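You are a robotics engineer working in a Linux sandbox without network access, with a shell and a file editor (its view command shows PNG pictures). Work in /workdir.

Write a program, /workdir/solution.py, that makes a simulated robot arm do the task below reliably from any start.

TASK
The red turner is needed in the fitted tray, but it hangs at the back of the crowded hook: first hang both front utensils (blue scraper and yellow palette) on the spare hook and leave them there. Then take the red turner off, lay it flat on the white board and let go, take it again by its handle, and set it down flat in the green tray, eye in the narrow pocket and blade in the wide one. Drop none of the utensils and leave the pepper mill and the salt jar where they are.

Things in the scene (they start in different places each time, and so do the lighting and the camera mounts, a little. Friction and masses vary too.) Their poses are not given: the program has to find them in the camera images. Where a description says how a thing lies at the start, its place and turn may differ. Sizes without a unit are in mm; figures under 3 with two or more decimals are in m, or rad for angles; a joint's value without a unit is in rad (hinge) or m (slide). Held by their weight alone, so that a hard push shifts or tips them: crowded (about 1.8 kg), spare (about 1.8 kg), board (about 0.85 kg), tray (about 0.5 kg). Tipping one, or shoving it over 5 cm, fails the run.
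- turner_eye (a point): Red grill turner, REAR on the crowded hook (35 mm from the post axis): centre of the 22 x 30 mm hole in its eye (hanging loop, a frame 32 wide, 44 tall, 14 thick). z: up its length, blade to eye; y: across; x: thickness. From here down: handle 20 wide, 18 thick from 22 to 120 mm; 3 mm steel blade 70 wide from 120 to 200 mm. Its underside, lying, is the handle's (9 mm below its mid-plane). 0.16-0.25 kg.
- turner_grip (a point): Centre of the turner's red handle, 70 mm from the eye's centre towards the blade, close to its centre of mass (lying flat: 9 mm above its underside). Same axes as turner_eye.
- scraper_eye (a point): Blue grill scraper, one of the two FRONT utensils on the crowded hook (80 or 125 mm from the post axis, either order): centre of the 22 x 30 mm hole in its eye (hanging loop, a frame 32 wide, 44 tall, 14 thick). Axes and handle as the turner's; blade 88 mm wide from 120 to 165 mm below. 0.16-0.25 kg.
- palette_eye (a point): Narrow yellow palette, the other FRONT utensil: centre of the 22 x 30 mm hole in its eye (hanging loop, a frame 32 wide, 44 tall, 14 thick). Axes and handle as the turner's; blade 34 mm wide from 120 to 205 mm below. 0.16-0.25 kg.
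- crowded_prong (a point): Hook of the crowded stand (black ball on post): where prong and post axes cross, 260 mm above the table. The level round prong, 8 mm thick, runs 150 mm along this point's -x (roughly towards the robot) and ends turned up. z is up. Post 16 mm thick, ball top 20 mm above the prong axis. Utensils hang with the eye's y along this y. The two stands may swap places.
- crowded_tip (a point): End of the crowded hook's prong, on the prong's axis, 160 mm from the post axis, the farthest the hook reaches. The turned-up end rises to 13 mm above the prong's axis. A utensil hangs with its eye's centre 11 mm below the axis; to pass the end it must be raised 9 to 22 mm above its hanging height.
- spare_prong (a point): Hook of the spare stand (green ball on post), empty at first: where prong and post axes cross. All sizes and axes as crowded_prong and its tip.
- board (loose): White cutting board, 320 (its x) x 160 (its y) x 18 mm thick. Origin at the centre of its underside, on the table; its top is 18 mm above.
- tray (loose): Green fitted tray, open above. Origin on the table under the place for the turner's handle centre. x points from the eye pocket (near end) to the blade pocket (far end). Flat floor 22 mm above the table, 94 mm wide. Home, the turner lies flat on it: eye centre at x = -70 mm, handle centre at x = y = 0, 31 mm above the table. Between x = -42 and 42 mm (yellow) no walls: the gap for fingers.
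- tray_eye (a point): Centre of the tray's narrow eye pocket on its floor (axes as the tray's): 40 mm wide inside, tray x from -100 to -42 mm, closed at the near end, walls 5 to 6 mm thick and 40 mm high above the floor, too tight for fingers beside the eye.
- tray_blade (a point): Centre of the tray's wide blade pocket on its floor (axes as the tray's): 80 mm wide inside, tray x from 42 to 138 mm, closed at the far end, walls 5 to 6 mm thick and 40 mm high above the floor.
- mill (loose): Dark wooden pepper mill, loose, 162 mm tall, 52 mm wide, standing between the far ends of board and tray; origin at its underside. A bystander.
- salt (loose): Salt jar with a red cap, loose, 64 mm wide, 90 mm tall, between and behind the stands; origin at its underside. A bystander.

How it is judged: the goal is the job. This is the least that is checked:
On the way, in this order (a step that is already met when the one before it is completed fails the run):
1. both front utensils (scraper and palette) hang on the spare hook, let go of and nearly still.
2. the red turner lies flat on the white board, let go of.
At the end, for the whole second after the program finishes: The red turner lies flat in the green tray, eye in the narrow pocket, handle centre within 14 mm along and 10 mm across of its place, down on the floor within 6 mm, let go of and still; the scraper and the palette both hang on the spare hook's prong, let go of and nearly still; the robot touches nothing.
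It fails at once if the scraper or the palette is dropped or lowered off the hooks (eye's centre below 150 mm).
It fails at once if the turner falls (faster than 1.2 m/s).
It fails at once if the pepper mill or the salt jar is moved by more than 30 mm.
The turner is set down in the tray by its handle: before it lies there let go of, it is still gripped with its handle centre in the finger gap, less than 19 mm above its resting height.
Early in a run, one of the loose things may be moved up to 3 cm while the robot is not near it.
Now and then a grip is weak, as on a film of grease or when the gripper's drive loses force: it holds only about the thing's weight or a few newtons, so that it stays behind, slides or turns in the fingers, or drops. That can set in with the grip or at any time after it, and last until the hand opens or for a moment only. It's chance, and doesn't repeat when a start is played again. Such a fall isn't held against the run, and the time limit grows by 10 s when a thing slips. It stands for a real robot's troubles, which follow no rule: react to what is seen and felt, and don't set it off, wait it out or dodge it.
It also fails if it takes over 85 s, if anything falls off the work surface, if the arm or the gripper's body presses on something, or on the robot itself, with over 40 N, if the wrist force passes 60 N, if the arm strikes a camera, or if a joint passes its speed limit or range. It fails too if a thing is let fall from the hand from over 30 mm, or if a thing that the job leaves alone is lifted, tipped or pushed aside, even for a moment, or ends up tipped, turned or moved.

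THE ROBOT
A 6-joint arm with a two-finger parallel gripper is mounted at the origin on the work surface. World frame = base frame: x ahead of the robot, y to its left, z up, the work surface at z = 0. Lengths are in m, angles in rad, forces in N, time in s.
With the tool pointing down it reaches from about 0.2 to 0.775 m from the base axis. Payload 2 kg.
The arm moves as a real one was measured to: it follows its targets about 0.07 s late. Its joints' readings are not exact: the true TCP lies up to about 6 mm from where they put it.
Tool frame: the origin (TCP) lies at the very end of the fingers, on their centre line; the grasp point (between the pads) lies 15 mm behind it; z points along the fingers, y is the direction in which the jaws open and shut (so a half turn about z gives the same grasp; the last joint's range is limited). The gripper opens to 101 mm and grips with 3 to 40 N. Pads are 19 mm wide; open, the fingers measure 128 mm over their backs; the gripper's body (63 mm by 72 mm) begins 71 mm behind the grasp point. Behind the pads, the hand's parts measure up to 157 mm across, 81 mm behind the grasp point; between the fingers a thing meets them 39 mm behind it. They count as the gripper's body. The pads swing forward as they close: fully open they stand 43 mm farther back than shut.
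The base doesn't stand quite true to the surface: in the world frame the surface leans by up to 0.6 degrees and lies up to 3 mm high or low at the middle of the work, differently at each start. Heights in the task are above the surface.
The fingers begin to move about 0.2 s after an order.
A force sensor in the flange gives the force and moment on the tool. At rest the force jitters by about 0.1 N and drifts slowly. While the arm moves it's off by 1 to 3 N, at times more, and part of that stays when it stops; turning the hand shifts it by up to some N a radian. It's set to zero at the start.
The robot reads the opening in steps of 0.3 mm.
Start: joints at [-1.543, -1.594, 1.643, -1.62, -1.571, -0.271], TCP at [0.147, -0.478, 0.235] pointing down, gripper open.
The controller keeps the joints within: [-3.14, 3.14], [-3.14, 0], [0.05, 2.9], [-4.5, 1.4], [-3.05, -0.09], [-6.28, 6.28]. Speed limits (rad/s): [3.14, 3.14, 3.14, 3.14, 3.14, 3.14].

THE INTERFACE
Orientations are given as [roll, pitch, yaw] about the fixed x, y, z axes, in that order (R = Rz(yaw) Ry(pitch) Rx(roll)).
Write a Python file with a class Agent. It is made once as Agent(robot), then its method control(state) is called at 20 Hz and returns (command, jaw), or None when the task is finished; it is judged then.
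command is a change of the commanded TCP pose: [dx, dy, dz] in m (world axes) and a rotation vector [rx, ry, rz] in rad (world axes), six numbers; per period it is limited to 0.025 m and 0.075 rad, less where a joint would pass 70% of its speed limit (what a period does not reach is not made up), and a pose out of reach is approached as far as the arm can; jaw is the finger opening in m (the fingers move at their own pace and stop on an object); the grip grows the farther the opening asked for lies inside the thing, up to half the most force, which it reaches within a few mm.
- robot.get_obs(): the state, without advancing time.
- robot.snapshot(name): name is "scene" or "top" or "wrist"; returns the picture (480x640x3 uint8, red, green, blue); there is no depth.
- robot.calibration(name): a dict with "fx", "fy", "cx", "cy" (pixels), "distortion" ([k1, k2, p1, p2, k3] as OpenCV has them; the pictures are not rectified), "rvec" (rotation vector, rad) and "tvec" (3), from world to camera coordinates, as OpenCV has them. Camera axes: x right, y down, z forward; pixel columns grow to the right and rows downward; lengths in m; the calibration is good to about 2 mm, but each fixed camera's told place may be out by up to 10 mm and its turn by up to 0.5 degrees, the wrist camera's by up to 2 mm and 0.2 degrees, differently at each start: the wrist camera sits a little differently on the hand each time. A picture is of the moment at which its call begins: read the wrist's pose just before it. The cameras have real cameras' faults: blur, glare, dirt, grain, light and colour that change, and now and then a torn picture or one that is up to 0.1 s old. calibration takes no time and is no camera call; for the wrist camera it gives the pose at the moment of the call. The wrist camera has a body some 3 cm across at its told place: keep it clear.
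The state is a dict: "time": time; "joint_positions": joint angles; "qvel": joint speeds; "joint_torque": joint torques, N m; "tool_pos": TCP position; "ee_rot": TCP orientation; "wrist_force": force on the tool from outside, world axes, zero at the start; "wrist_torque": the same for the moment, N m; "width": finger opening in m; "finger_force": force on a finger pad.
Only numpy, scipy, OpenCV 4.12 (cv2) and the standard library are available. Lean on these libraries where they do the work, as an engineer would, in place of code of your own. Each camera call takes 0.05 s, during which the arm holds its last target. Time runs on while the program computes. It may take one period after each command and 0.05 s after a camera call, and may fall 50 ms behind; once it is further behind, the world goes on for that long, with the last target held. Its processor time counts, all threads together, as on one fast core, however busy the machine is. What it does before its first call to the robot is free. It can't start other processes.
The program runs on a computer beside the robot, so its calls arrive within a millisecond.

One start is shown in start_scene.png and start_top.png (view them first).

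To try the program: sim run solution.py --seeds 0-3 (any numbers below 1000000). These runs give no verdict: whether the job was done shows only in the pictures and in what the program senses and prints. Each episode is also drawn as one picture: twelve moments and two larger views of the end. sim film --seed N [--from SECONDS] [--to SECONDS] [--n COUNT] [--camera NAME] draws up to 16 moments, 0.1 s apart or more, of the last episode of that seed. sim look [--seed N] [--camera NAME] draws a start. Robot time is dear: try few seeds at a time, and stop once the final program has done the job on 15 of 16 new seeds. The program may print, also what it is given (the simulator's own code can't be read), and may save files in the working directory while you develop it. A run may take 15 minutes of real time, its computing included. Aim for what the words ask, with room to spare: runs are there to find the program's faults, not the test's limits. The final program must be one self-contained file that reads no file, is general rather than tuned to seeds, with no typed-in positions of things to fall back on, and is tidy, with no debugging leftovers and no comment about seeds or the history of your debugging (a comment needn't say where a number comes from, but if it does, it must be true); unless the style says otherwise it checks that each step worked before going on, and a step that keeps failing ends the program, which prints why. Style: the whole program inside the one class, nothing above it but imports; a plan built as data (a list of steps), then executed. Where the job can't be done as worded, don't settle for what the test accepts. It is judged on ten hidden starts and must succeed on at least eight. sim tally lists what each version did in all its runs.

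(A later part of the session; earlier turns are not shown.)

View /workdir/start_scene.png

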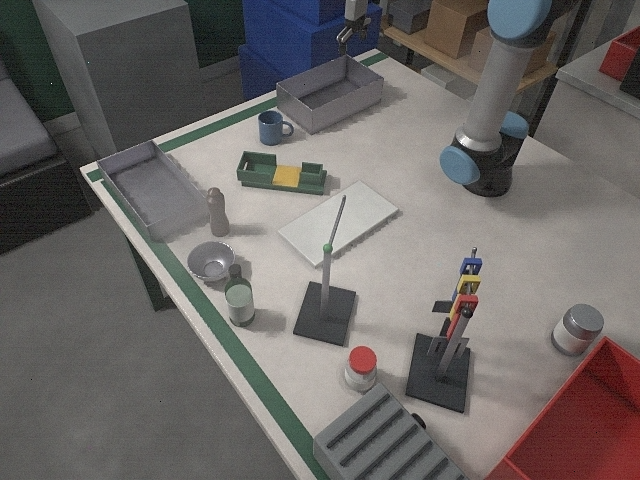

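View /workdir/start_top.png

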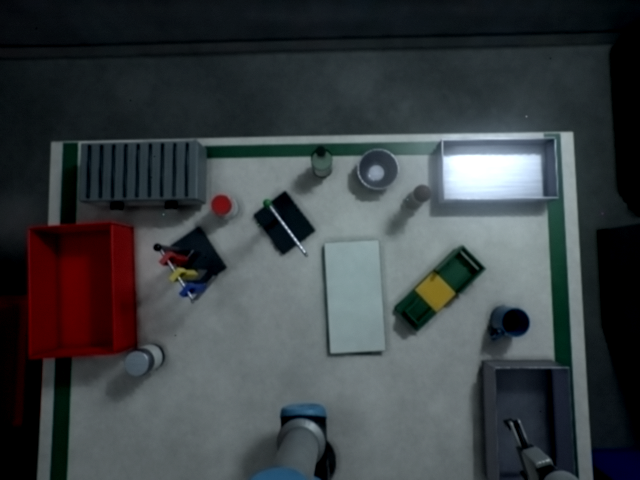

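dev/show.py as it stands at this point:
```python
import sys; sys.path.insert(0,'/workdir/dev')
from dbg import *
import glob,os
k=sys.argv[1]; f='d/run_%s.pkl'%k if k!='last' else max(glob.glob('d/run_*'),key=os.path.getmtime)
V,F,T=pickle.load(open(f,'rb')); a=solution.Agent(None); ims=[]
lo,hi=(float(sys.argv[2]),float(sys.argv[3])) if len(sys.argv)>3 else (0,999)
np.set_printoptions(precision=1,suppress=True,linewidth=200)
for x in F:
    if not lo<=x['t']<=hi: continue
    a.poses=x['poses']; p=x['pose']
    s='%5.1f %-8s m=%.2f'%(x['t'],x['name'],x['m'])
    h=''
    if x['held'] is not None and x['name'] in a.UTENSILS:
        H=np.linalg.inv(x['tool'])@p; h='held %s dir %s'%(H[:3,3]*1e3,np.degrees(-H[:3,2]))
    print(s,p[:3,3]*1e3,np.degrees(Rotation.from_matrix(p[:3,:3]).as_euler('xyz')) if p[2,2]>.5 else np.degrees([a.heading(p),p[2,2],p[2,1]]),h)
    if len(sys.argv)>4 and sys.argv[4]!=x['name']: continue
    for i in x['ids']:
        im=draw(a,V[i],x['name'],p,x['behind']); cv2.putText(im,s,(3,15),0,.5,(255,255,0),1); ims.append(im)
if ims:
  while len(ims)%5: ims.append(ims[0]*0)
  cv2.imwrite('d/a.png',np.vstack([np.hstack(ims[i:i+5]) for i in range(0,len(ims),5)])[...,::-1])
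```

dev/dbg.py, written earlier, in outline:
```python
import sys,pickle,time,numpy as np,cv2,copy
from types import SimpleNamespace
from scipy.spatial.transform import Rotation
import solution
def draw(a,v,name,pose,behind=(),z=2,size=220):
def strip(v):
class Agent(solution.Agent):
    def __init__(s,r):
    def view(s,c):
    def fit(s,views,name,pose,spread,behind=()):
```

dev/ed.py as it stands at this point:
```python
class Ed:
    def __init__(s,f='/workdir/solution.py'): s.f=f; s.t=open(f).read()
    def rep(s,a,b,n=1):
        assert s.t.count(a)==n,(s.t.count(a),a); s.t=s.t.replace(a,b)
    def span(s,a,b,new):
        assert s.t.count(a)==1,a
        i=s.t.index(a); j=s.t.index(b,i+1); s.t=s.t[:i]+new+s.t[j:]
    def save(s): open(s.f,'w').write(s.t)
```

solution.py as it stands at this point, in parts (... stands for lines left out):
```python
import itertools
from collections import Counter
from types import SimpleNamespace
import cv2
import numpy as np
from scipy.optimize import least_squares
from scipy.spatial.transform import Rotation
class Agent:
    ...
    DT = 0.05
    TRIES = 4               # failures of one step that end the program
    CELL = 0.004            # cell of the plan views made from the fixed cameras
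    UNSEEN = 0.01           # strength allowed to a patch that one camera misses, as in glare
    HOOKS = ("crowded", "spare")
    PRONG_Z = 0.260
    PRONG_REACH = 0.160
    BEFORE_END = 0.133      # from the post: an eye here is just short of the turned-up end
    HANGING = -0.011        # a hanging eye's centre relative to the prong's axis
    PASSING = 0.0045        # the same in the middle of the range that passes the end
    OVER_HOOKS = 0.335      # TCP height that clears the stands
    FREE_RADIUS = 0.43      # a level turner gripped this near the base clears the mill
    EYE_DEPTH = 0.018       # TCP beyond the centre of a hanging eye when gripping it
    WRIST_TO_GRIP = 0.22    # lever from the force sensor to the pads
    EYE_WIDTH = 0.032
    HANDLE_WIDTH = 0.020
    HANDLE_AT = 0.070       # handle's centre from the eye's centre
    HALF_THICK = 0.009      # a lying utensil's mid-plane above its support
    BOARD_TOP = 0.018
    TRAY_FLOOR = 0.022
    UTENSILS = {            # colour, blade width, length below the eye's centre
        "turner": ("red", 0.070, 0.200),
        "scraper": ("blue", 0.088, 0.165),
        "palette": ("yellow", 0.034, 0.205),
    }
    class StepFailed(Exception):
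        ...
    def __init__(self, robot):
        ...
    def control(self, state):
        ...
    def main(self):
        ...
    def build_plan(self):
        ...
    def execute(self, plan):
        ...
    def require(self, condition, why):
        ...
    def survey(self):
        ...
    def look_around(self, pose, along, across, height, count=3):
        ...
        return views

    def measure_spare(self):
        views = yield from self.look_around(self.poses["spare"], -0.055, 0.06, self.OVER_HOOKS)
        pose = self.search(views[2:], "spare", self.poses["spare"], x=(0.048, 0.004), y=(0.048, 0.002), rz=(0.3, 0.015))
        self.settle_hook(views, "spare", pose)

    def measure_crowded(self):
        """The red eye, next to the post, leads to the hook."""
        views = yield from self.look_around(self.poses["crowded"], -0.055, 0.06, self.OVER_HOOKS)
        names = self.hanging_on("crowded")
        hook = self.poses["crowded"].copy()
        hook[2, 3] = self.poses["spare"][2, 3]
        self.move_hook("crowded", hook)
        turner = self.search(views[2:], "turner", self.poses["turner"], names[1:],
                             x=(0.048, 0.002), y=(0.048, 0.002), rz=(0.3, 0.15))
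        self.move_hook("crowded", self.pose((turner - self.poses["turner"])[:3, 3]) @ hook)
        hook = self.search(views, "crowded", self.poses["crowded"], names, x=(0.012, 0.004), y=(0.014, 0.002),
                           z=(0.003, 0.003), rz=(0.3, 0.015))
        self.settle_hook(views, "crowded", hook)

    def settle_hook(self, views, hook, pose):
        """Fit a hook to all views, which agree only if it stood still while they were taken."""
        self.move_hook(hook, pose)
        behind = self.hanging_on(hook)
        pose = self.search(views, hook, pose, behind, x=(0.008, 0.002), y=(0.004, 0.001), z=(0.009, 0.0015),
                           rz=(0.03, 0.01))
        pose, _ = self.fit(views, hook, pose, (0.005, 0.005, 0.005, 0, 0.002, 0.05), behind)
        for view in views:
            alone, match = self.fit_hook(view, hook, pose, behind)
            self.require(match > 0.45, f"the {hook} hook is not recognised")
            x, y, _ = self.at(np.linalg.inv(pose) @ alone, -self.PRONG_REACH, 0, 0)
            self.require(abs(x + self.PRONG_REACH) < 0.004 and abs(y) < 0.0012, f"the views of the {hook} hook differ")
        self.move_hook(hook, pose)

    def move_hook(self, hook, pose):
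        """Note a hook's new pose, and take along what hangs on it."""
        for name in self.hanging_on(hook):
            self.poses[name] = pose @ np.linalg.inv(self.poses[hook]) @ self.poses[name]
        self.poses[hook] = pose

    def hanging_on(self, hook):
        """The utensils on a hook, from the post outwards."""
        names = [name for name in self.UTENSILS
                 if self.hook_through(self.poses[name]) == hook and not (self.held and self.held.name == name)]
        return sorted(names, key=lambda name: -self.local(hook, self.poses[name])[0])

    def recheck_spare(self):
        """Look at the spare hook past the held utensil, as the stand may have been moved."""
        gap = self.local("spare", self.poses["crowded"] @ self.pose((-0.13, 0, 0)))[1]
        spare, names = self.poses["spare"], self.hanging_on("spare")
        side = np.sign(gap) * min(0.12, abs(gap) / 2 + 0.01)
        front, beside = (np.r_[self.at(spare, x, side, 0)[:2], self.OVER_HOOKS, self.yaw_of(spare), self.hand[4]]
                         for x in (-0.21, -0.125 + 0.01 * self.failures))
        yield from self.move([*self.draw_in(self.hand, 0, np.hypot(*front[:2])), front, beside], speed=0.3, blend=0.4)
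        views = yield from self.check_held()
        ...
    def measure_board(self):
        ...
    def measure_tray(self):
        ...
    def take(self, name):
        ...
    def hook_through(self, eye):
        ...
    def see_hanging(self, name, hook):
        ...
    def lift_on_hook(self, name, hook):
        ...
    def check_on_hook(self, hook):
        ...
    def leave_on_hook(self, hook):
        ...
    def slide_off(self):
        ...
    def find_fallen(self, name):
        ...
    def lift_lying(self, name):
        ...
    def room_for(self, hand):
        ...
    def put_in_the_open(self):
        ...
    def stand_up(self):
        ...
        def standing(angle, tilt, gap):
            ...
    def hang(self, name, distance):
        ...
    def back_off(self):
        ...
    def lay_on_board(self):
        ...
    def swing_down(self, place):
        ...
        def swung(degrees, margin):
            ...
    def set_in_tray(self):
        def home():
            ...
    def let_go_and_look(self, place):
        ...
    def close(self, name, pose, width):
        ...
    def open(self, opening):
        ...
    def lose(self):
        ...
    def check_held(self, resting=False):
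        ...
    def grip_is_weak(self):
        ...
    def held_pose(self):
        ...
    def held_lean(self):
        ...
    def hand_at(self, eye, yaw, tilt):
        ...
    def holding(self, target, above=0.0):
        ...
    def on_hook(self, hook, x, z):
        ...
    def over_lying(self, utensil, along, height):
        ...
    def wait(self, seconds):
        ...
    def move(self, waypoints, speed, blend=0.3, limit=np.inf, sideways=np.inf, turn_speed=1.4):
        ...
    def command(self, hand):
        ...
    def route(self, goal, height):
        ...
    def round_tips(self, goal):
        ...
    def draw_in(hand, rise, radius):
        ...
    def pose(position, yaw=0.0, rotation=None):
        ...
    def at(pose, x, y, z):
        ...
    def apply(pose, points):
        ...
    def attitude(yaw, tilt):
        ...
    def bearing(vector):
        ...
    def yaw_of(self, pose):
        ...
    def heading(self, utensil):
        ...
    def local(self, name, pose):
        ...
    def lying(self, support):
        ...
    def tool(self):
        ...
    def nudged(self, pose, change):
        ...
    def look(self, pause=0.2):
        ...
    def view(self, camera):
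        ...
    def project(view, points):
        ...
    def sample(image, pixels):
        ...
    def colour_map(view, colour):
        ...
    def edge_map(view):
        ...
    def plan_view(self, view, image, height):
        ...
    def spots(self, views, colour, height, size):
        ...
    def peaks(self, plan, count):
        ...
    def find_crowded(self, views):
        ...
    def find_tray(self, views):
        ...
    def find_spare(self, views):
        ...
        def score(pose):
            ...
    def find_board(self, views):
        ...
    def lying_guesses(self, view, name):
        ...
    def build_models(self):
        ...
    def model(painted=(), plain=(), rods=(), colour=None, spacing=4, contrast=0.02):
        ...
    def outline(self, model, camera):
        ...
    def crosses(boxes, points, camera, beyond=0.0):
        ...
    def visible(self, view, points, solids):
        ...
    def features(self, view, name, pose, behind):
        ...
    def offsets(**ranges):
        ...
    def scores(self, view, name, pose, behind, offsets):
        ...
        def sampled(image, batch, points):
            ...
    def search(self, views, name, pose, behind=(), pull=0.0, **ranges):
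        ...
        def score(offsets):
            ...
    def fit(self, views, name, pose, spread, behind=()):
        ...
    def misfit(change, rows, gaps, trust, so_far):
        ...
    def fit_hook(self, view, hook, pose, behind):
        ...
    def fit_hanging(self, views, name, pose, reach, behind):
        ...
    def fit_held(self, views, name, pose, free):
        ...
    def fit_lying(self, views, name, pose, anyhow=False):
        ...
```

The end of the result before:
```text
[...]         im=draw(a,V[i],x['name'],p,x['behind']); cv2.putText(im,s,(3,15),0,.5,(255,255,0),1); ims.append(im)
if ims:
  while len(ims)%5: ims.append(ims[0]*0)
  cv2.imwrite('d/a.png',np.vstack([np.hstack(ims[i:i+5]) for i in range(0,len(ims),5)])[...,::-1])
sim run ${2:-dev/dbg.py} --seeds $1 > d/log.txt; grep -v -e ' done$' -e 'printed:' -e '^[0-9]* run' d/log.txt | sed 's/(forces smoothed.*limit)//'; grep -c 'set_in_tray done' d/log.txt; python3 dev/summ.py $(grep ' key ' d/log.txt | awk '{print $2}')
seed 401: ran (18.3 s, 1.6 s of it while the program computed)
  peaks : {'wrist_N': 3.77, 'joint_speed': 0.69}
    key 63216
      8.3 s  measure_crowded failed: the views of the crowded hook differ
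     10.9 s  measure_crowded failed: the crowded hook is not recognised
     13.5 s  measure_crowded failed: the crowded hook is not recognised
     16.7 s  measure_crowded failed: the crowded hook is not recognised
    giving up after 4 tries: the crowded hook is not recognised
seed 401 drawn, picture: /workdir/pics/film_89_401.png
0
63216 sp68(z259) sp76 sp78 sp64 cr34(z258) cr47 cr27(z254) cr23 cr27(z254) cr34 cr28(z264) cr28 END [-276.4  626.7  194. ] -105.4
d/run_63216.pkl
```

```bash
cd /workdir && python3 dev/show.py 63216 0 12; python3 - <<'E'
import sys; sys.path.insert(0,'/workdir/dev')
from dbg import *
V,F,T=pickle.load(open('d/run_63216.pkl','rb'))
cv2.imwrite('d/b.png',np.vstack([np.hstack([v.image for v in V[i:i+3]]) for i in (0,5,8)])[...,::-1])
for x in F:
    if x['name']=='crowded': print(x['t'],{n:x['poses'][n][:3,3].round(3) for n in ('crowded','turner')})
E
```

View /workdir/d/a.png

View /workdir/d/b.png

```text
  5.6 spare    m=0.69 [619.2 335.6 259.2] [ 0.   0.  37.7] 
  5.6 spare    m=0.76 [618.9 335.4 259.2] [ 0.   0.  37.6] 
  5.6 spare    m=0.78 [620.7 337.  259.2] [ 0.   0.  37.8] 
  5.6 spare    m=0.65 [620.  335.9 259.2] [-0.   0.  37.6] 
  8.3 crowded  m=0.34 [692.4 175.3 257.7] [ 0.  -0.  37.3] 
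  8.3 crowded  m=0.48 [692.6 177.6 257.7] [-0.  -0.  39.2] 
 10.9 crowded  m=0.28 [739.2 189.5 253.8] [ 0.  -0.  29.1] 
 10.9 crowded  m=0.24 [739.9 190.8 253.8] [-0.  -0.  29.6] 
8.275 {'crowded': array([0.696, 0.172, 0.26 ]), 'turner': array([0.667, 0.152, 0.249])}
8.275 {'crowded': array([0.696, 0.172, 0.26 ]), 'turner': array([0.667, 0.152, 0.249])}
10.875 {'crowded': array([0.731, 0.185, 0.257]), 'turner': array([0.7  , 0.168, 0.246])}
10.875 {'crowded': array([0.731, 0.185, 0.257]), 'turner': array([0.7  , 0.168, 0.246])}
13.4833 {'crowded': array([0.738, 0.195, 0.255]), 'turner': array([0.708, 0.176, 0.244])}
13.4833 {'crowded': array([0.738, 0.195, 0.255]), 'turner': array([0.708, 0.176, 0.244])}
16.6833 {'crowded': array([0.738, 0.195, 0.263]), 'turner': array([0.708, 0.176, 0.252])}
16.6833 {'crowded': array([0.738, 0.195, 0.263]), 'turner': array([0.708, 0.176, 0.252])}
```

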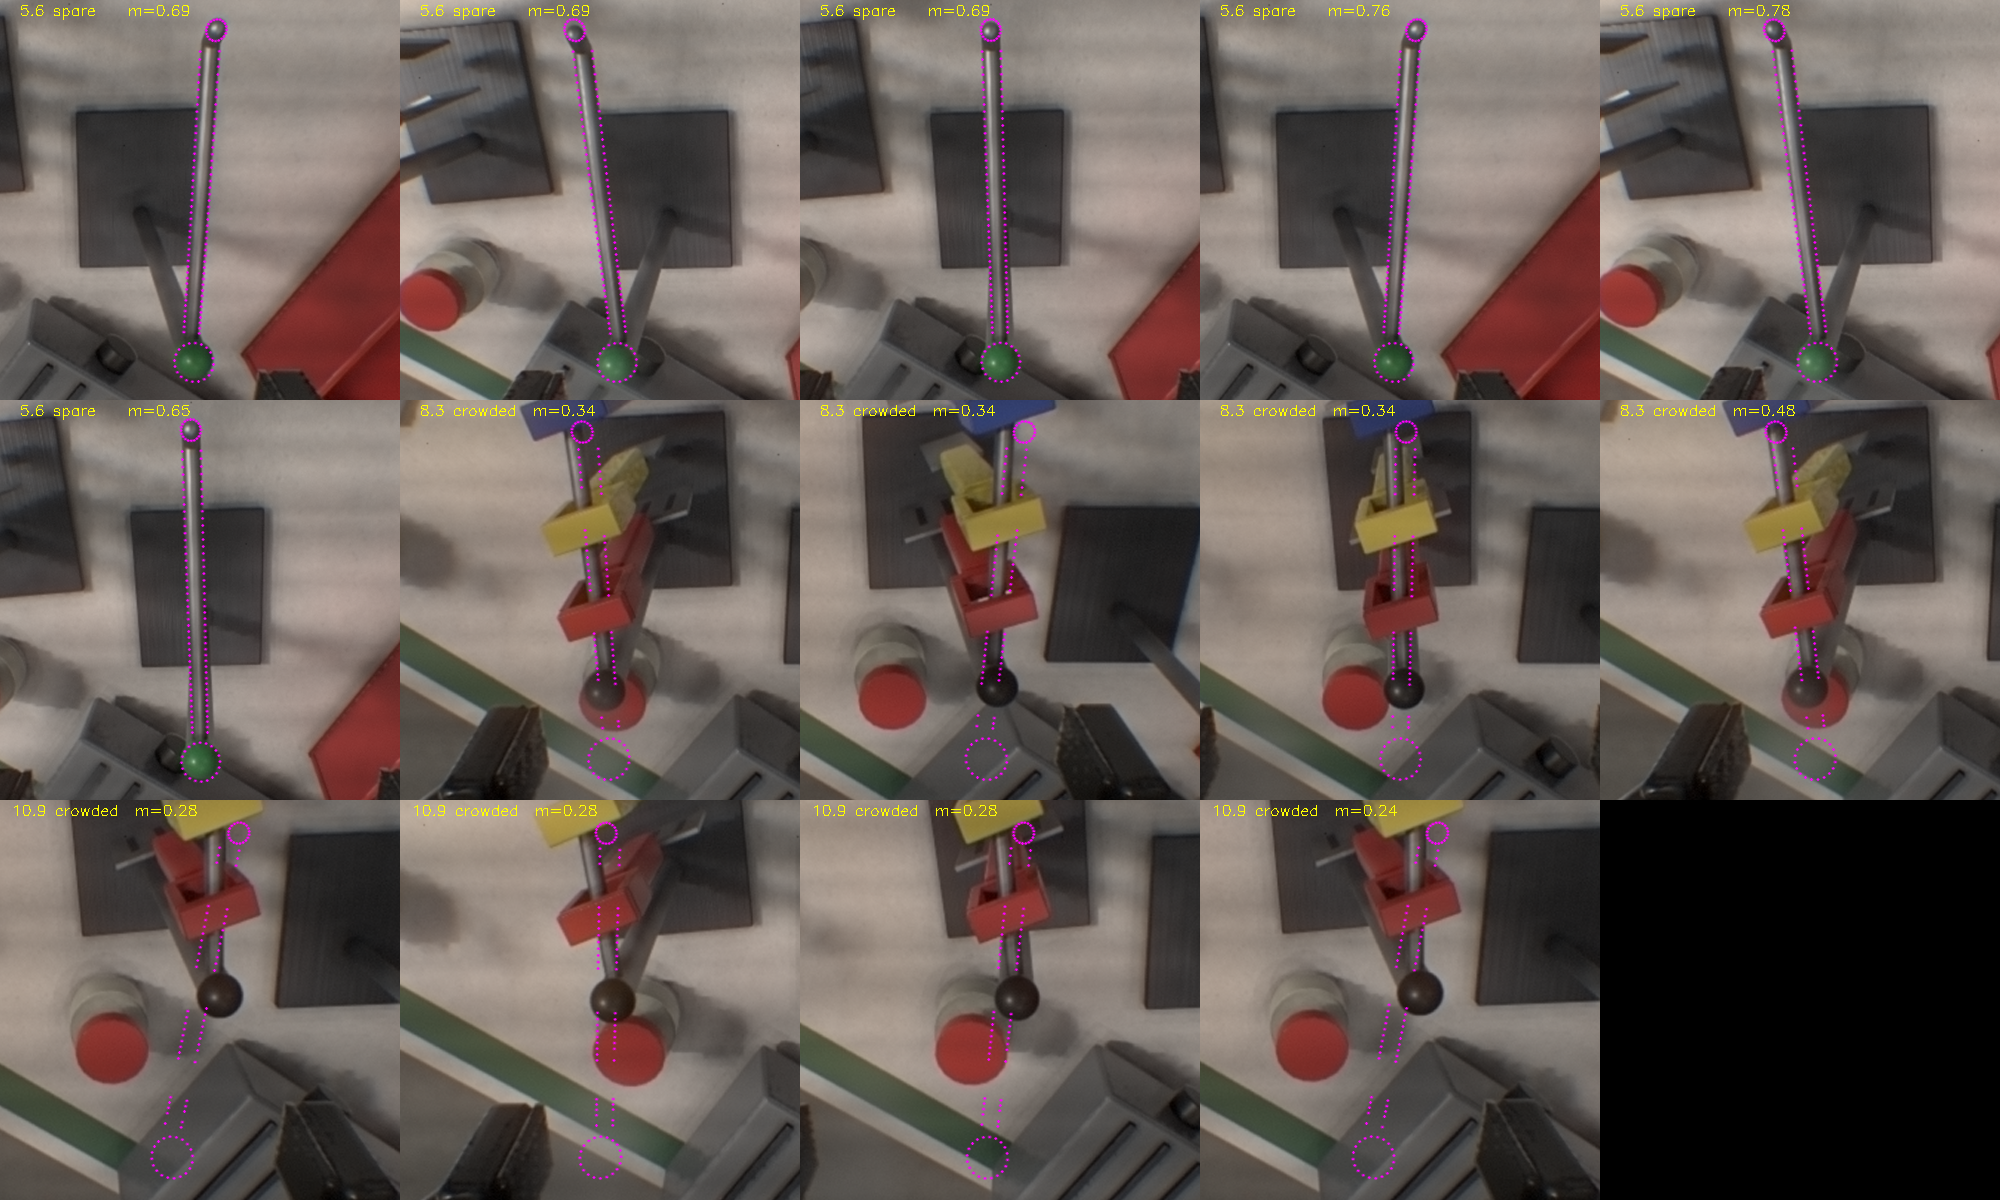

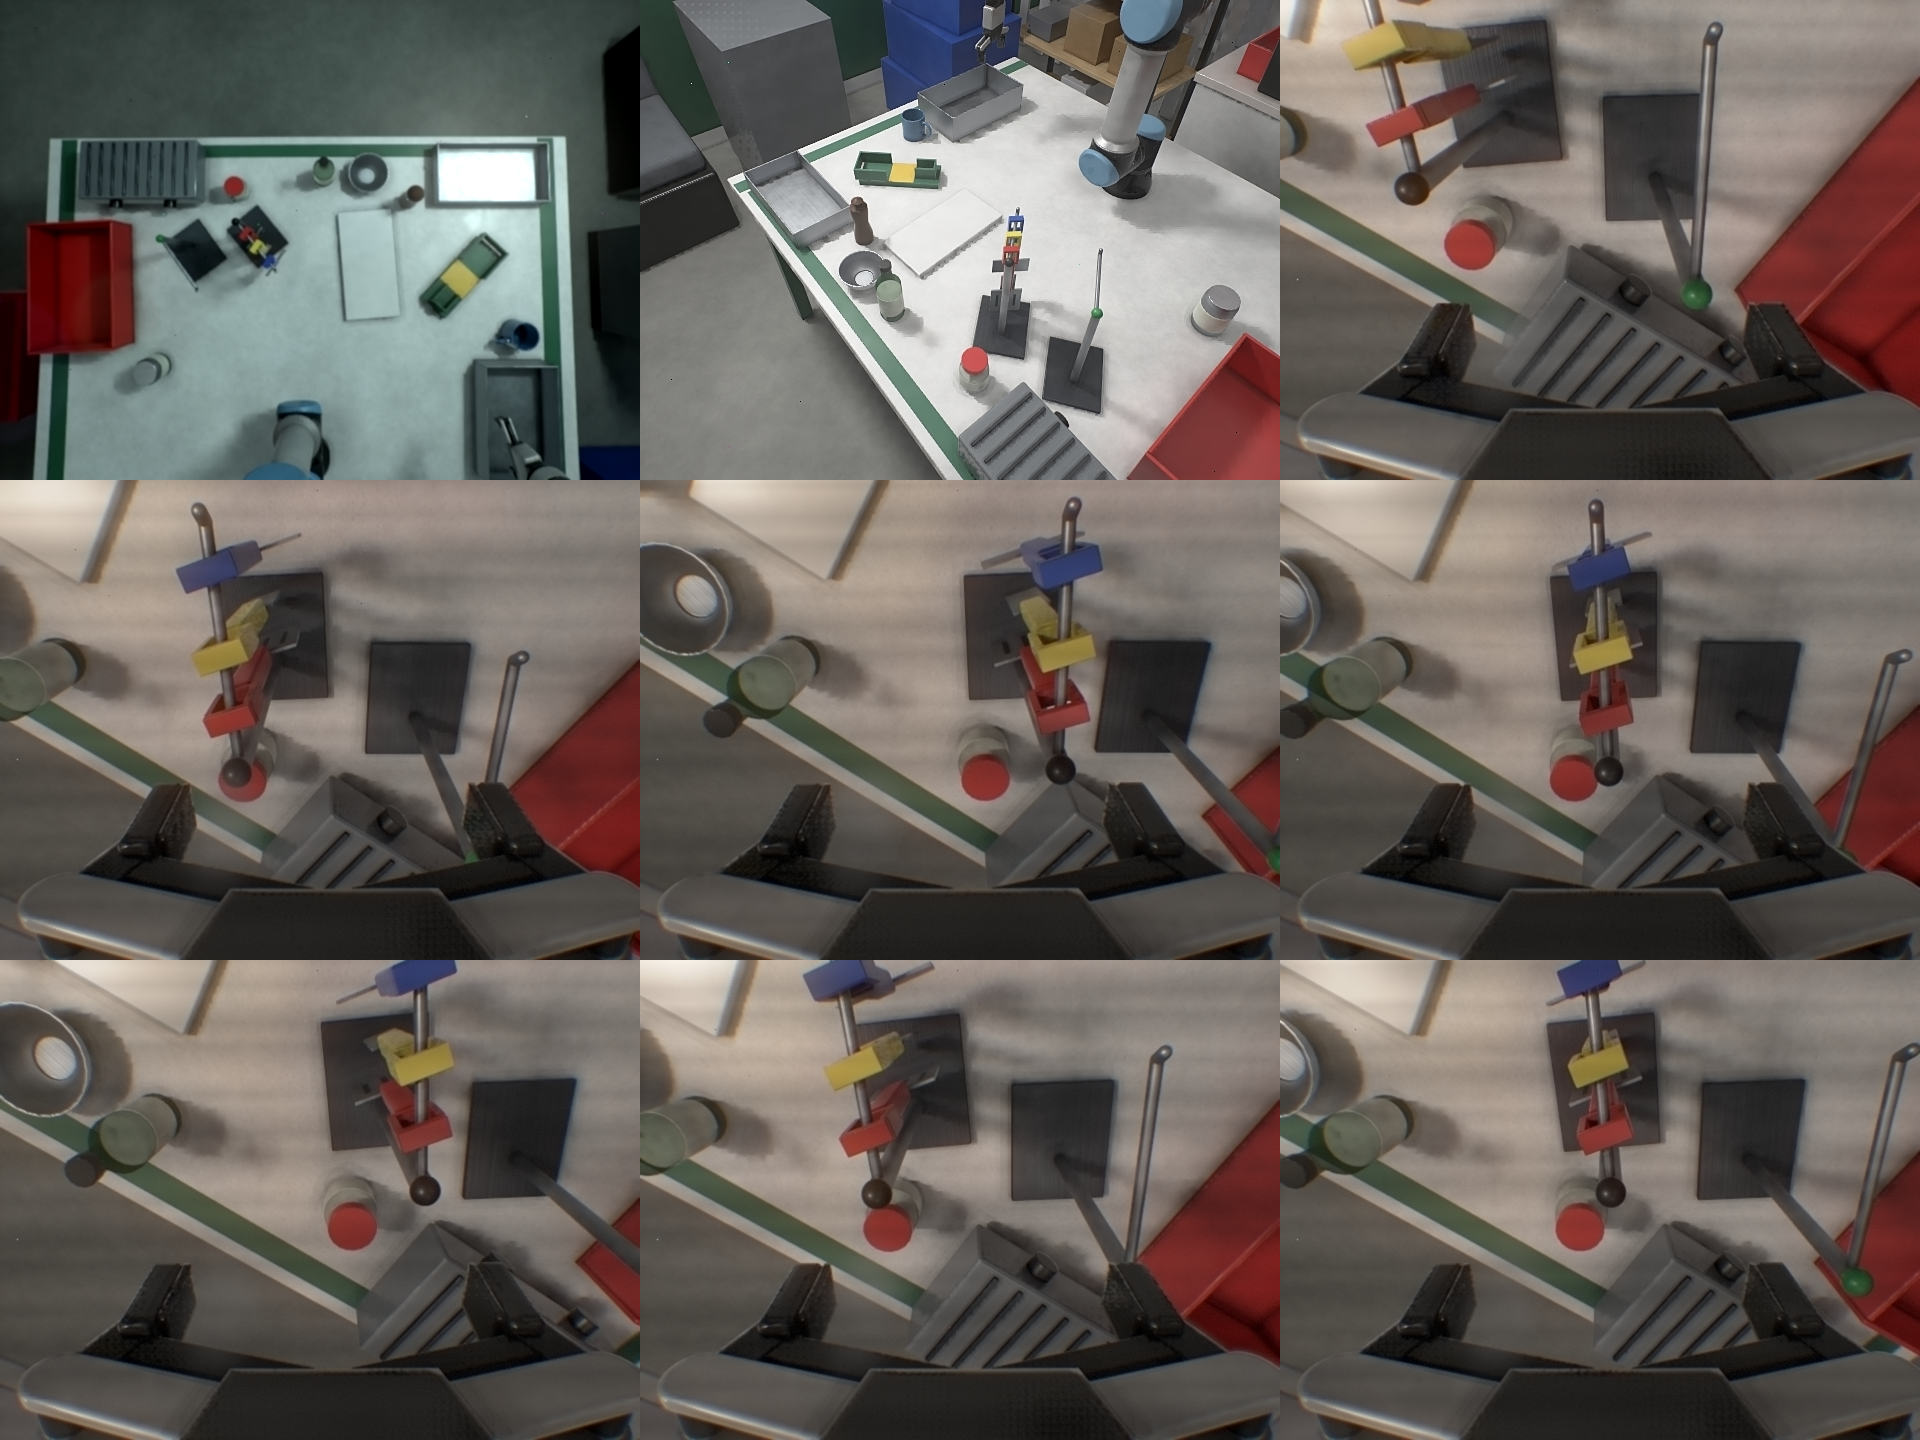

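```bash
cd /workdir && cp solution.py dev/v_400.py && cat > dev/e3.py <<'E'
import sys; sys.path.insert(0,'dev')
from ed import Ed
e=Ed()
e.span('    def measure_crowded(self):','    def move_hook','''    def measure_crowded(self):
        views = yield from self.look_around(self.poses["crowded"], -0.055, 0.06, self.OVER_HOOKS)
        before = self.poses["crowded"]
        try:
            self.settle_hook(views, "crowded", self.search_crowded(views))
        except self.StepFailed:
            self.move_hook("crowded", before)
            raise

    def search_crowded(self, views):
        """Shift the hook to where it and its utensils, each free to turn, match best together."""
        names = self.hanging_on("crowded")
        hook = self.poses["crowded"].copy()
        hook[2, 3] = self.poses["spare"][2, 3]
        self.move_hook("crowded", hook)
        shifts = self.offsets(x=(0.048, 0.003), y=(0.048, 0.003))
        side = round(np.sqrt(len(shifts)))
        total = 0.0
        for name in ["crowded", *names]:
            others = [other for other in names if other != name]
            pose = self.pose(self.poses[name][:3, 3], self.yaw_of(hook))
            turns = (0.24, 0.04) if name == "crowded" else (0.4, 0.2)
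            offsets = (shifts[:, None] + self.offsets(rz=turns)).reshape(-1, 6)
            scores = sum(self.scores(view, name, pose, others, offsets) for view in views[1:])
            total = total + cv2.dilate(scores.reshape(side, side, -1).max(-1), np.ones((5, 3)))
        self.move_hook("crowded", self.nudged(hook, shifts[cv2.blur(total, (3, 3)).argmax()]))
        return self.search(views, "crowded", self.poses["crowded"], names, x=(0.012, 0.004), y=(0.018, 0.002),
                           z=(0.003, 0.003), rz=(0.3, 0.015))

    def settle_hook(self, views, hook, pose):
        """Fit a hook to all views, which agree only if it stood still while they were taken."""
        self.move_hook(hook, pose)
        behind = self.hanging_on(hook)
        pose = self.search(views, hook, pose, behind, x=(0.008, 0.002), y=(0.004, 0.001), z=(0.009, 0.0015),
                           rz=(0.03, 0.01))
        pose, _ = self.fit(views, hook, pose, (0.005, 0.005, 0.005, 0, 0.002, 0.05), behind)
        for view in views:
            alone, match = self.fit_hook(view, hook, pose, behind)
            self.require(match > 0.45, f"the {hook} hook is not recognised")
            x, y, _ = self.at(np.linalg.inv(pose) @ alone, -self.PRONG_REACH, 0, 0)
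            self.require(abs(x + self.PRONG_REACH) < 0.004 and abs(y) < 0.0012, f"the views of the {hook} hook differ")
        self.move_hook(hook, pose)

''')
e.save()
E
python3 dev/e3.py
cat > dev/twide.py <<'E'
import sys; sys.path.insert(0,'/workdir/dev')
from dbg import *
import glob, v_400
from multiprocessing import Pool
def run(mod,views,poses,hook,start,names):
    a=mod.Agent(None); a.poses={k:v.copy() for k,v in poses.items()}
    if hook=='crowded':
        a.poses['crowded']=start
        for n,d in zip(names,(0.125,0.08,0.035)): a.poses[n]=start@a.pose((-d,0,a.HANGING))
        for n in names[:run.gone]: a.poses[n]=a.pose((0,0,0))
    else: a.poses['spare']=start
    def la(*x,**k):
        return views
        yield
    a.look_around=la; t=time.process_time()
    try: list(getattr(a,'measure_'+hook)())
    except a.StepFailed as e: return None,time.process_time()-t
    return a.poses[hook],time.process_time()-t
def job(f):
    V,F,T=pickle.load(open(f,'rb')); rng=np.random.default_rng(1); a=solution.Agent(None); out=[]
    for hook in ('crowded','spare'):
        X=[x for x in F if x['name']==hook and len(x['ids'])==3 and x['t']<16]
        if not X: continue
        x=X[-1] if '63216' not in f else X[0]; views=[V[i] for i in x['ids']]; P=x['pose']
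        names=sorted(a.UTENSILS,key=lambda n:(np.linalg.inv(x['poses']['crowded'])@x['poses'][n])[0,3])
        if '63216' in f and hook=='crowded': P=P@a.pose((-.04,0,0))
        run.gone=0
        for k in range(5):
            ang=rng.uniform(0,7); r=0.004 if k==0 else 0.038
            start=P@a.pose((-.06,0,0))@a.pose((r*np.cos(ang),r*np.sin(ang),0),rng.uniform(-.15,.15)*(k>0))@a.pose((.06,0,0)); start=a.pose(np.r_[start[:2,3],.26],a.yaw_of(start))
            row=[]
            for mod in (v_400,solution):
                p,t=run(mod,views,x['poses'],hook,start,names)
                row+=[-1 if p is None else round(1e3*np.linalg.norm(p[:3,3]-P[:3,3]),1),t]
            out.append((f,hook,k,*row))
    return out
if __name__=='__main__':
    R=sum(Pool(4).map(job,sorted(glob.glob('d/run_*'))),[])
    for h in ('crowded','spare'):
        A=np.array([r[3:] for r in R if r[1]==h]); print(h,len(A),'old bad',((A[:,0]<0)|(A[:,0]>2)).sum(),'new bad',((A[:,2]<0)|(A[:,2]>2)).sum(),'times',A[:,1].mean(),A[:,3].mean())
    for r in R:
        if not 0<=r[5]<=2 or not 0<=r[3]<=2: print(r[0],r[1],r[2],r[3],r[5])
E
OMP_NUM_THREADS=1 python3 dev/twide.py
```

```text
crowded 70 old bad 0 new bad 1 times 0.16793583421428565 0.24556213659999984
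spare 70 old bad 1 new bad 1 times 0.14885115982857147 0.14220207200000004
d/run_62494.pkl crowded 1 0.3 -1
d/run_64916.pkl spare 3 -1 -1
```

```bash
cd /workdir && ls d/run_* | wc -l; sed -i 's/range(5)/range(16)/; s/r=0.004 if k==0 else 0.038/r=rng.uniform(0,0.012) if k%2==0 else 0.038/; s/rng.uniform(-.15,.15)\*(k>0)/rng.uniform(-.15,.15)/' dev/twide.py; OMP_NUM_THREADS=1 python3 dev/twide.py
cat > dev/t401.py <<'E'
import sys; sys.path.insert(0,'/workdir/dev')
from twide import *
V,F,T=pickle.load(open('d/run_63216.pkl','rb'))
a=solution.Agent(None); a.find_crowded(V[:2]); print(a.poses['crowded'][:3,3],a.yaw_of(a.poses['crowded']),a.order)
run.gone=0
for mod in (v_400,solution):
  for ids in (V[5:8],V[8:11]):
    p,t=run(mod,ids,F[4]['poses'],'crowded',a.poses['crowded'],[*a.order,'turner']); print(p if p is None else (p[:3,3],a.yaw_of(p)))
E
OMP_NUM_THREADS=1 python3 dev/t401.py
```

```text
14
crowded 224 old bad 8 new bad 3 times 0.1775176670357144 0.26272516308928573
spare 224 old bad 2 new bad 2 times 0.1552898837678572 0.1528384523705356
d/run_62494.pkl crowded 0 -1 -1
d/run_62494.pkl crowded 4 3.9 -1
d/run_62494.pkl crowded 5 -1 0.7
d/run_62494.pkl crowded 9 0.3 -1
d/run_62494.pkl crowded 10 -1 0.3
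d/run_62494.pkl crowded 15 -1 0.4
d/run_63216.pkl crowded 8 -1 1.1
d/run_63216.pkl crowded 10 -1 1.1
d/run_63216.pkl crowded 14 -1 1.1
d/run_64916.pkl spare 1 -1 -1
d/run_64916.pkl spare 3 -1 -1
[0.664 0.152 0.26 ] 0.6600000000000019 ('scraper', 'palette')
None
(array([0.66001799, 0.15098395, 0.25800364]), np.float64(0.7089236653923298))
(array([0.65994357, 0.15190502, 0.25745527]), np.float64(0.7092523591836181))
(array([0.66002394, 0.15099227, 0.25798429]), np.float64(0.7090214728346785))
```

```bash
cd /workdir && python3 dev/show.py 62494 0 16 crowded; cp d/a.png d/b.png; python3 dev/show.py 64916 0 16 spare
```

View /workdir/d/b.png

View /workdir/d/a.png

```text
  4.5 spare    m=0.78 [685.6 101.5 255.9] [ 0.   0.1 22.9] 
  4.5 spare    m=0.84 [685.4 101.4 255.9] [-0.   0.1 22.8] 
  4.5 spare    m=0.88 [687.4 102.3 255.9] [ 0.   0.1 23. ] 
  4.5 spare    m=0.75 [686.6 101.7 255.9] [ 0.   0.1 22.9] 
  7.5 crowded  m=0.57 [500.7 376.  257.1] [ 0.   0.  31.8] 
  7.5 crowded  m=0.69 [499.3 376.  257.1] [ 0.   0.  31.8] 
  7.5 crowded  m=0.64 [501.6 376.3 257.1] [ 0.   0.  31.8] 
  7.5 crowded  m=0.68 [500.7 375.8 257.1] [-0.   0.  31.8] 
  8.5 palette  m=0.76 [392.6 311.1 246.1] [ 0.4  0.1 47.1] 
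 10.1 palette  m=0.79 [392.  311.8 246.2] [-0.1  0.2 47.1] held [ -0.    1.  -17.9] dir [ 0.2 -0.1 57.3]
 11.0 palette  m=0.80 [393.5 309.5 261.4] [ 0.   0.  31.6] held [ -0.    1.  -17.8] dir [ 0.2  0.  57.3]
 13.8 palette  m=0.81 [523.3 164.3 351.7] [ 0. -0. 23.] held [ -0.    1.  -16.9] dir [ 0.1  0.  57.3]
 13.8 spare    m=0.93 [687.5 103.7 255.9] [-0.   0.1 22.9] 
 15.5 palette  m=0.81 [523.4  34.6 261.1] [-0.   0.2 22.8] held [ -0.    1.1 -17.7] dir [ 0.2 -0.  57.3]
  5.0 spare    m=0.65 [533.7 377.1 256.9] [-0.   0.1 32.4] 
  5.0 spare    m=0.81 [533.2 376.3 257. ] [-0.   0.1 32.1] 
  5.0 spare    m=0.64 [534.4 378.1 256.9] [ 0.   0.1 32.7] 
  5.0 spare    m=0.69 [533.8 377.1 256.9] [ 0.   0.1 32.5] 
  7.8 crowded  m=0.63 [681.2 149.7 256.6] [-0.   0.1 30.5] 
  7.8 crowded  m=0.72 [681.2 150.2 256.6] [ 0.   0.1 30.8] 
  7.8 crowded  m=0.67 [680.1 148.9 256.6] [-0.   0.1 30.4] 
  7.8 crowded  m=0.46 [680.9 149.  256.6] [-0.   0.1 30.3] 
  8.8 scraper  m=0.79 [572.3  87.6 245.8] [ 0.3  0.6 45.9] 
 10.4 scraper  m=0.80 [571.1  88.5 245.8] [-0.3  0.7 45.7] held [  0.1   1.6 -17.8] dir [ 0.7 -0.3 57.3]
 11.3 scraper  m=0.72 [573.   86.2 260.9] [-0.2  0.3 30.2] held [  0.1   1.7 -17.5] dir [ 0.9 -0.2 57.3]
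 15.1 scraper  m=0.72 [413.  -88.5  34.8] [95.8 -6.4 -3.6] 
 15.1 scraper  m=0.32 [403.2   4.1  15.5] [-78.7  -5.    0.6] 
 15.1 scraper  m=0.26 [518.6 418.3  27.2] [-149.1    1.9    0.2] 
 15.1 scraper  m=0.22 [437.5 360.7  31.3] [36.3  1.2  0.4] 
 15.1 scraper  m=0.29 [554.7 549.5  18.6] [-144.    -1.5   -0.7] 
 15.1 scraper  m=0.25 [482.4 529.6 -20.6] [28.5  9.  -0.7]
```

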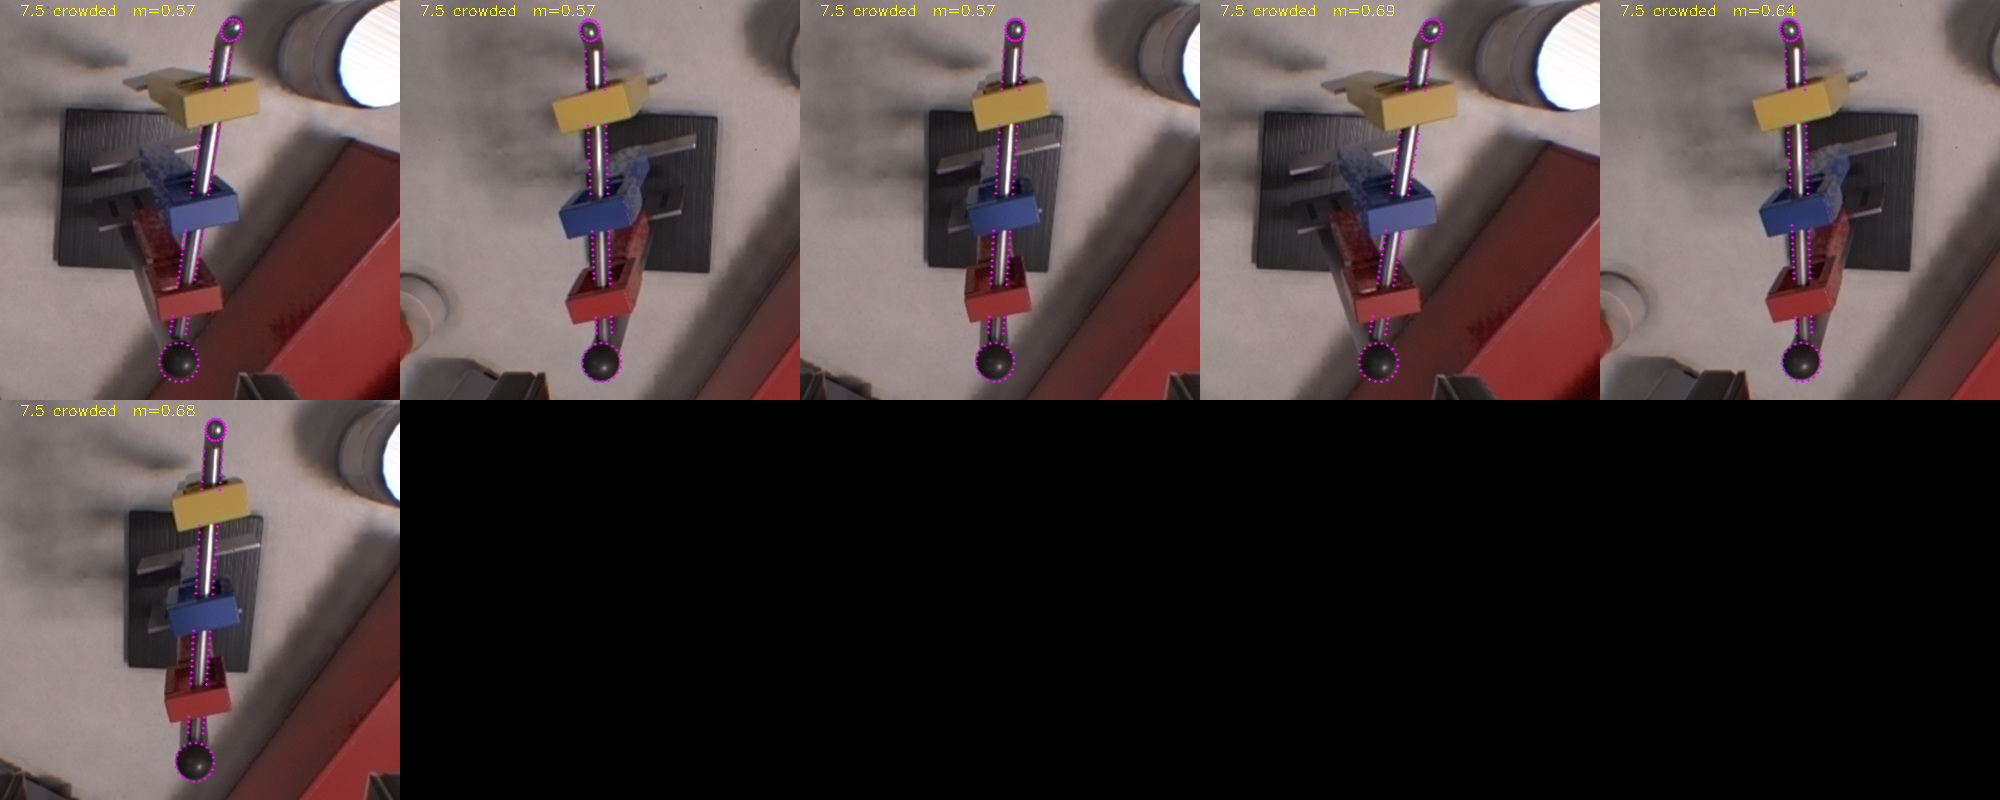

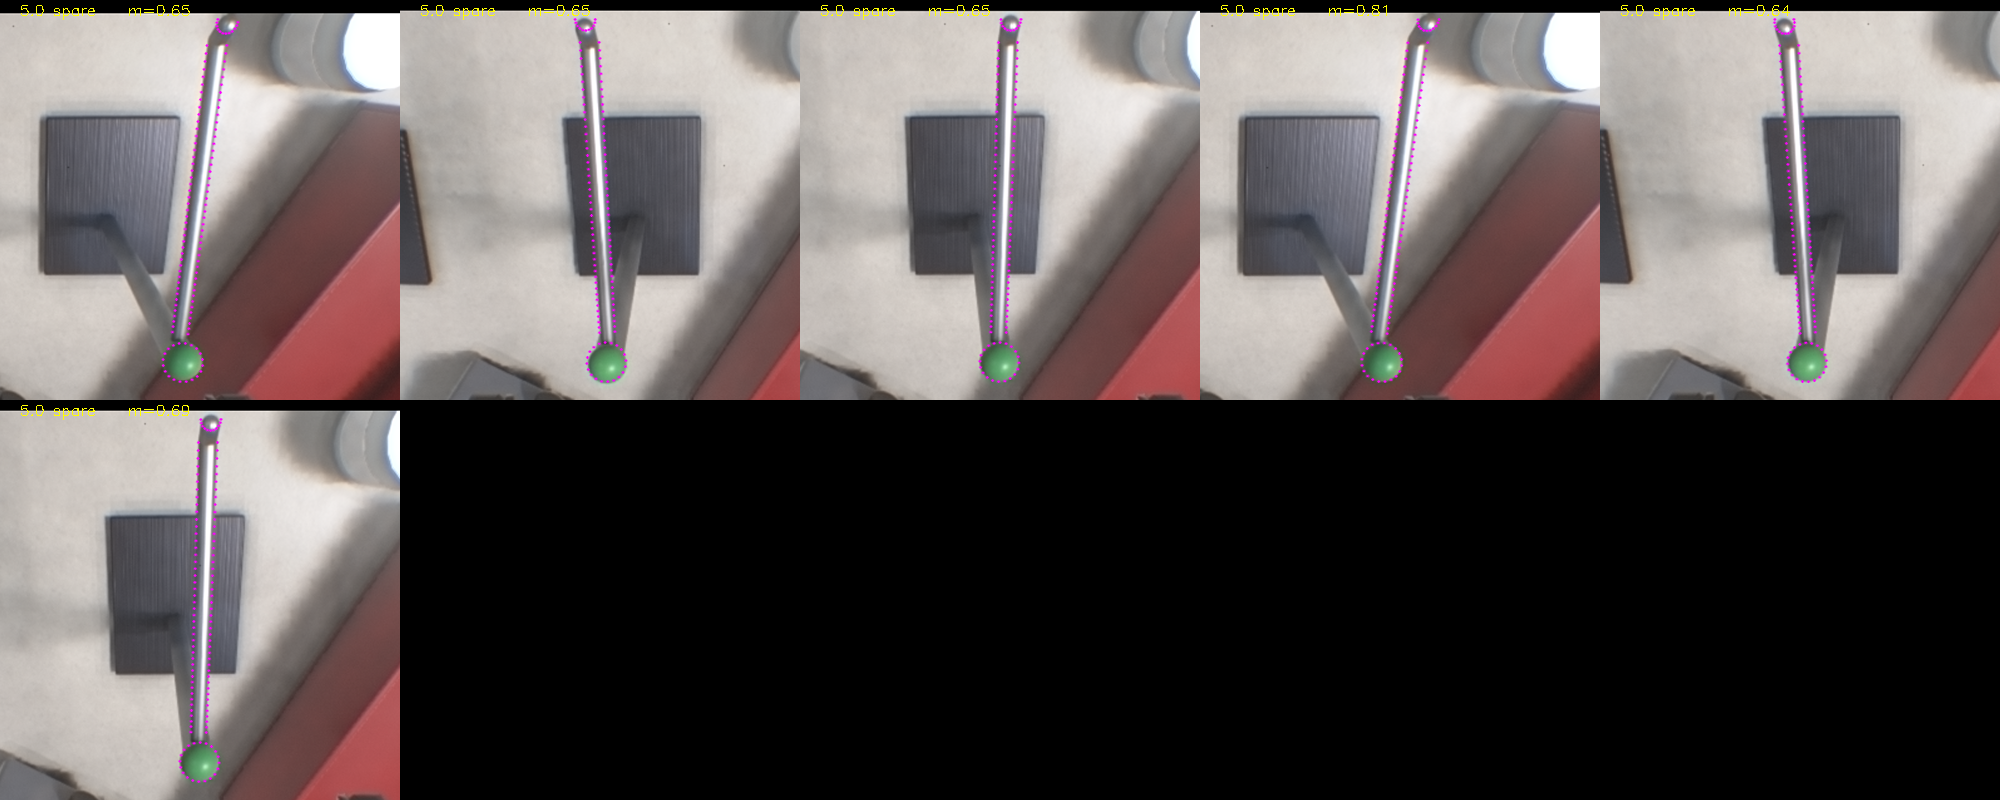

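```bash
cd /workdir && cat > dev/e4.py <<'E'
import sys; sys.path.insert(0,'dev')
from ed import Ed
e=Ed()
e.span('        before = self.poses["crowded"]\n','    def search_crowded','''        self.settle_hook(views, "crowded", self.search_crowded(views))

''')
e.rep('''            self.require(match > 0.45, f"the {hook} hook is not recognised")''','''            self.require(match > 0.4, f"the {hook} hook is not recognised")''')
e.rep('''            self.require(abs(x + self.PRONG_REACH) < 0.004 and abs(y) < 0.0012, f"the views of the {hook} hook differ")
''','''            self.require(abs(x + self.PRONG_REACH) < 0.004 and abs(y) < (0.0018 if self.failures else 0.0012),
                         f"the views of the {hook} hook differ")
''')
e.save()
E
python3 dev/e4.py; sed -i 's/except a.StepFailed as e: return/except a.StepFailed as e: print(mod.__name__,e) if mod is solution else 0; return/' dev/twide.py;  OMP_NUM_THREADS=1 python3 dev/twide.py
# only turner (and one front utensil) left in the model
sed 's/run.gone=0/run.gone=2/' dev/twide.py > dev/twide2.py; OMP_NUM_THREADS=1 python3 dev/twide2.py | grep bad
```

```text
solution the views of the spare hook differ
solution the views of the spare hook differ
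solution the views of the crowded hook differ
solution the views of the crowded hook differ
solution the views of the crowded hook differ
crowded 224 old bad 8 new bad 3 times 0.17223254800446441 0.2560262580044644
spare 224 old bad 2 new bad 2 times 0.15119427766964266 0.14959672599107124
d/run_62494.pkl crowded 0 -1 -1
d/run_62494.pkl crowded 4 3.9 -1
d/run_62494.pkl crowded 5 -1 0.7
d/run_62494.pkl crowded 9 0.3 -1
d/run_62494.pkl crowded 10 -1 0.3
d/run_62494.pkl crowded 15 -1 0.4
d/run_63216.pkl crowded 8 -1 1.1
d/run_63216.pkl crowded 10 -1 1.1
d/run_63216.pkl crowded 14 -1 1.1
d/run_64916.pkl spare 1 -1 -1
d/run_64916.pkl spare 3 -1 -1
crowded 224 old bad 30 new bad 7 times 0.16363497809374986 0.19455100780803572
spare 224 old bad 2 new bad 2 times 0.16075866984821438 0.1589845544151786
```

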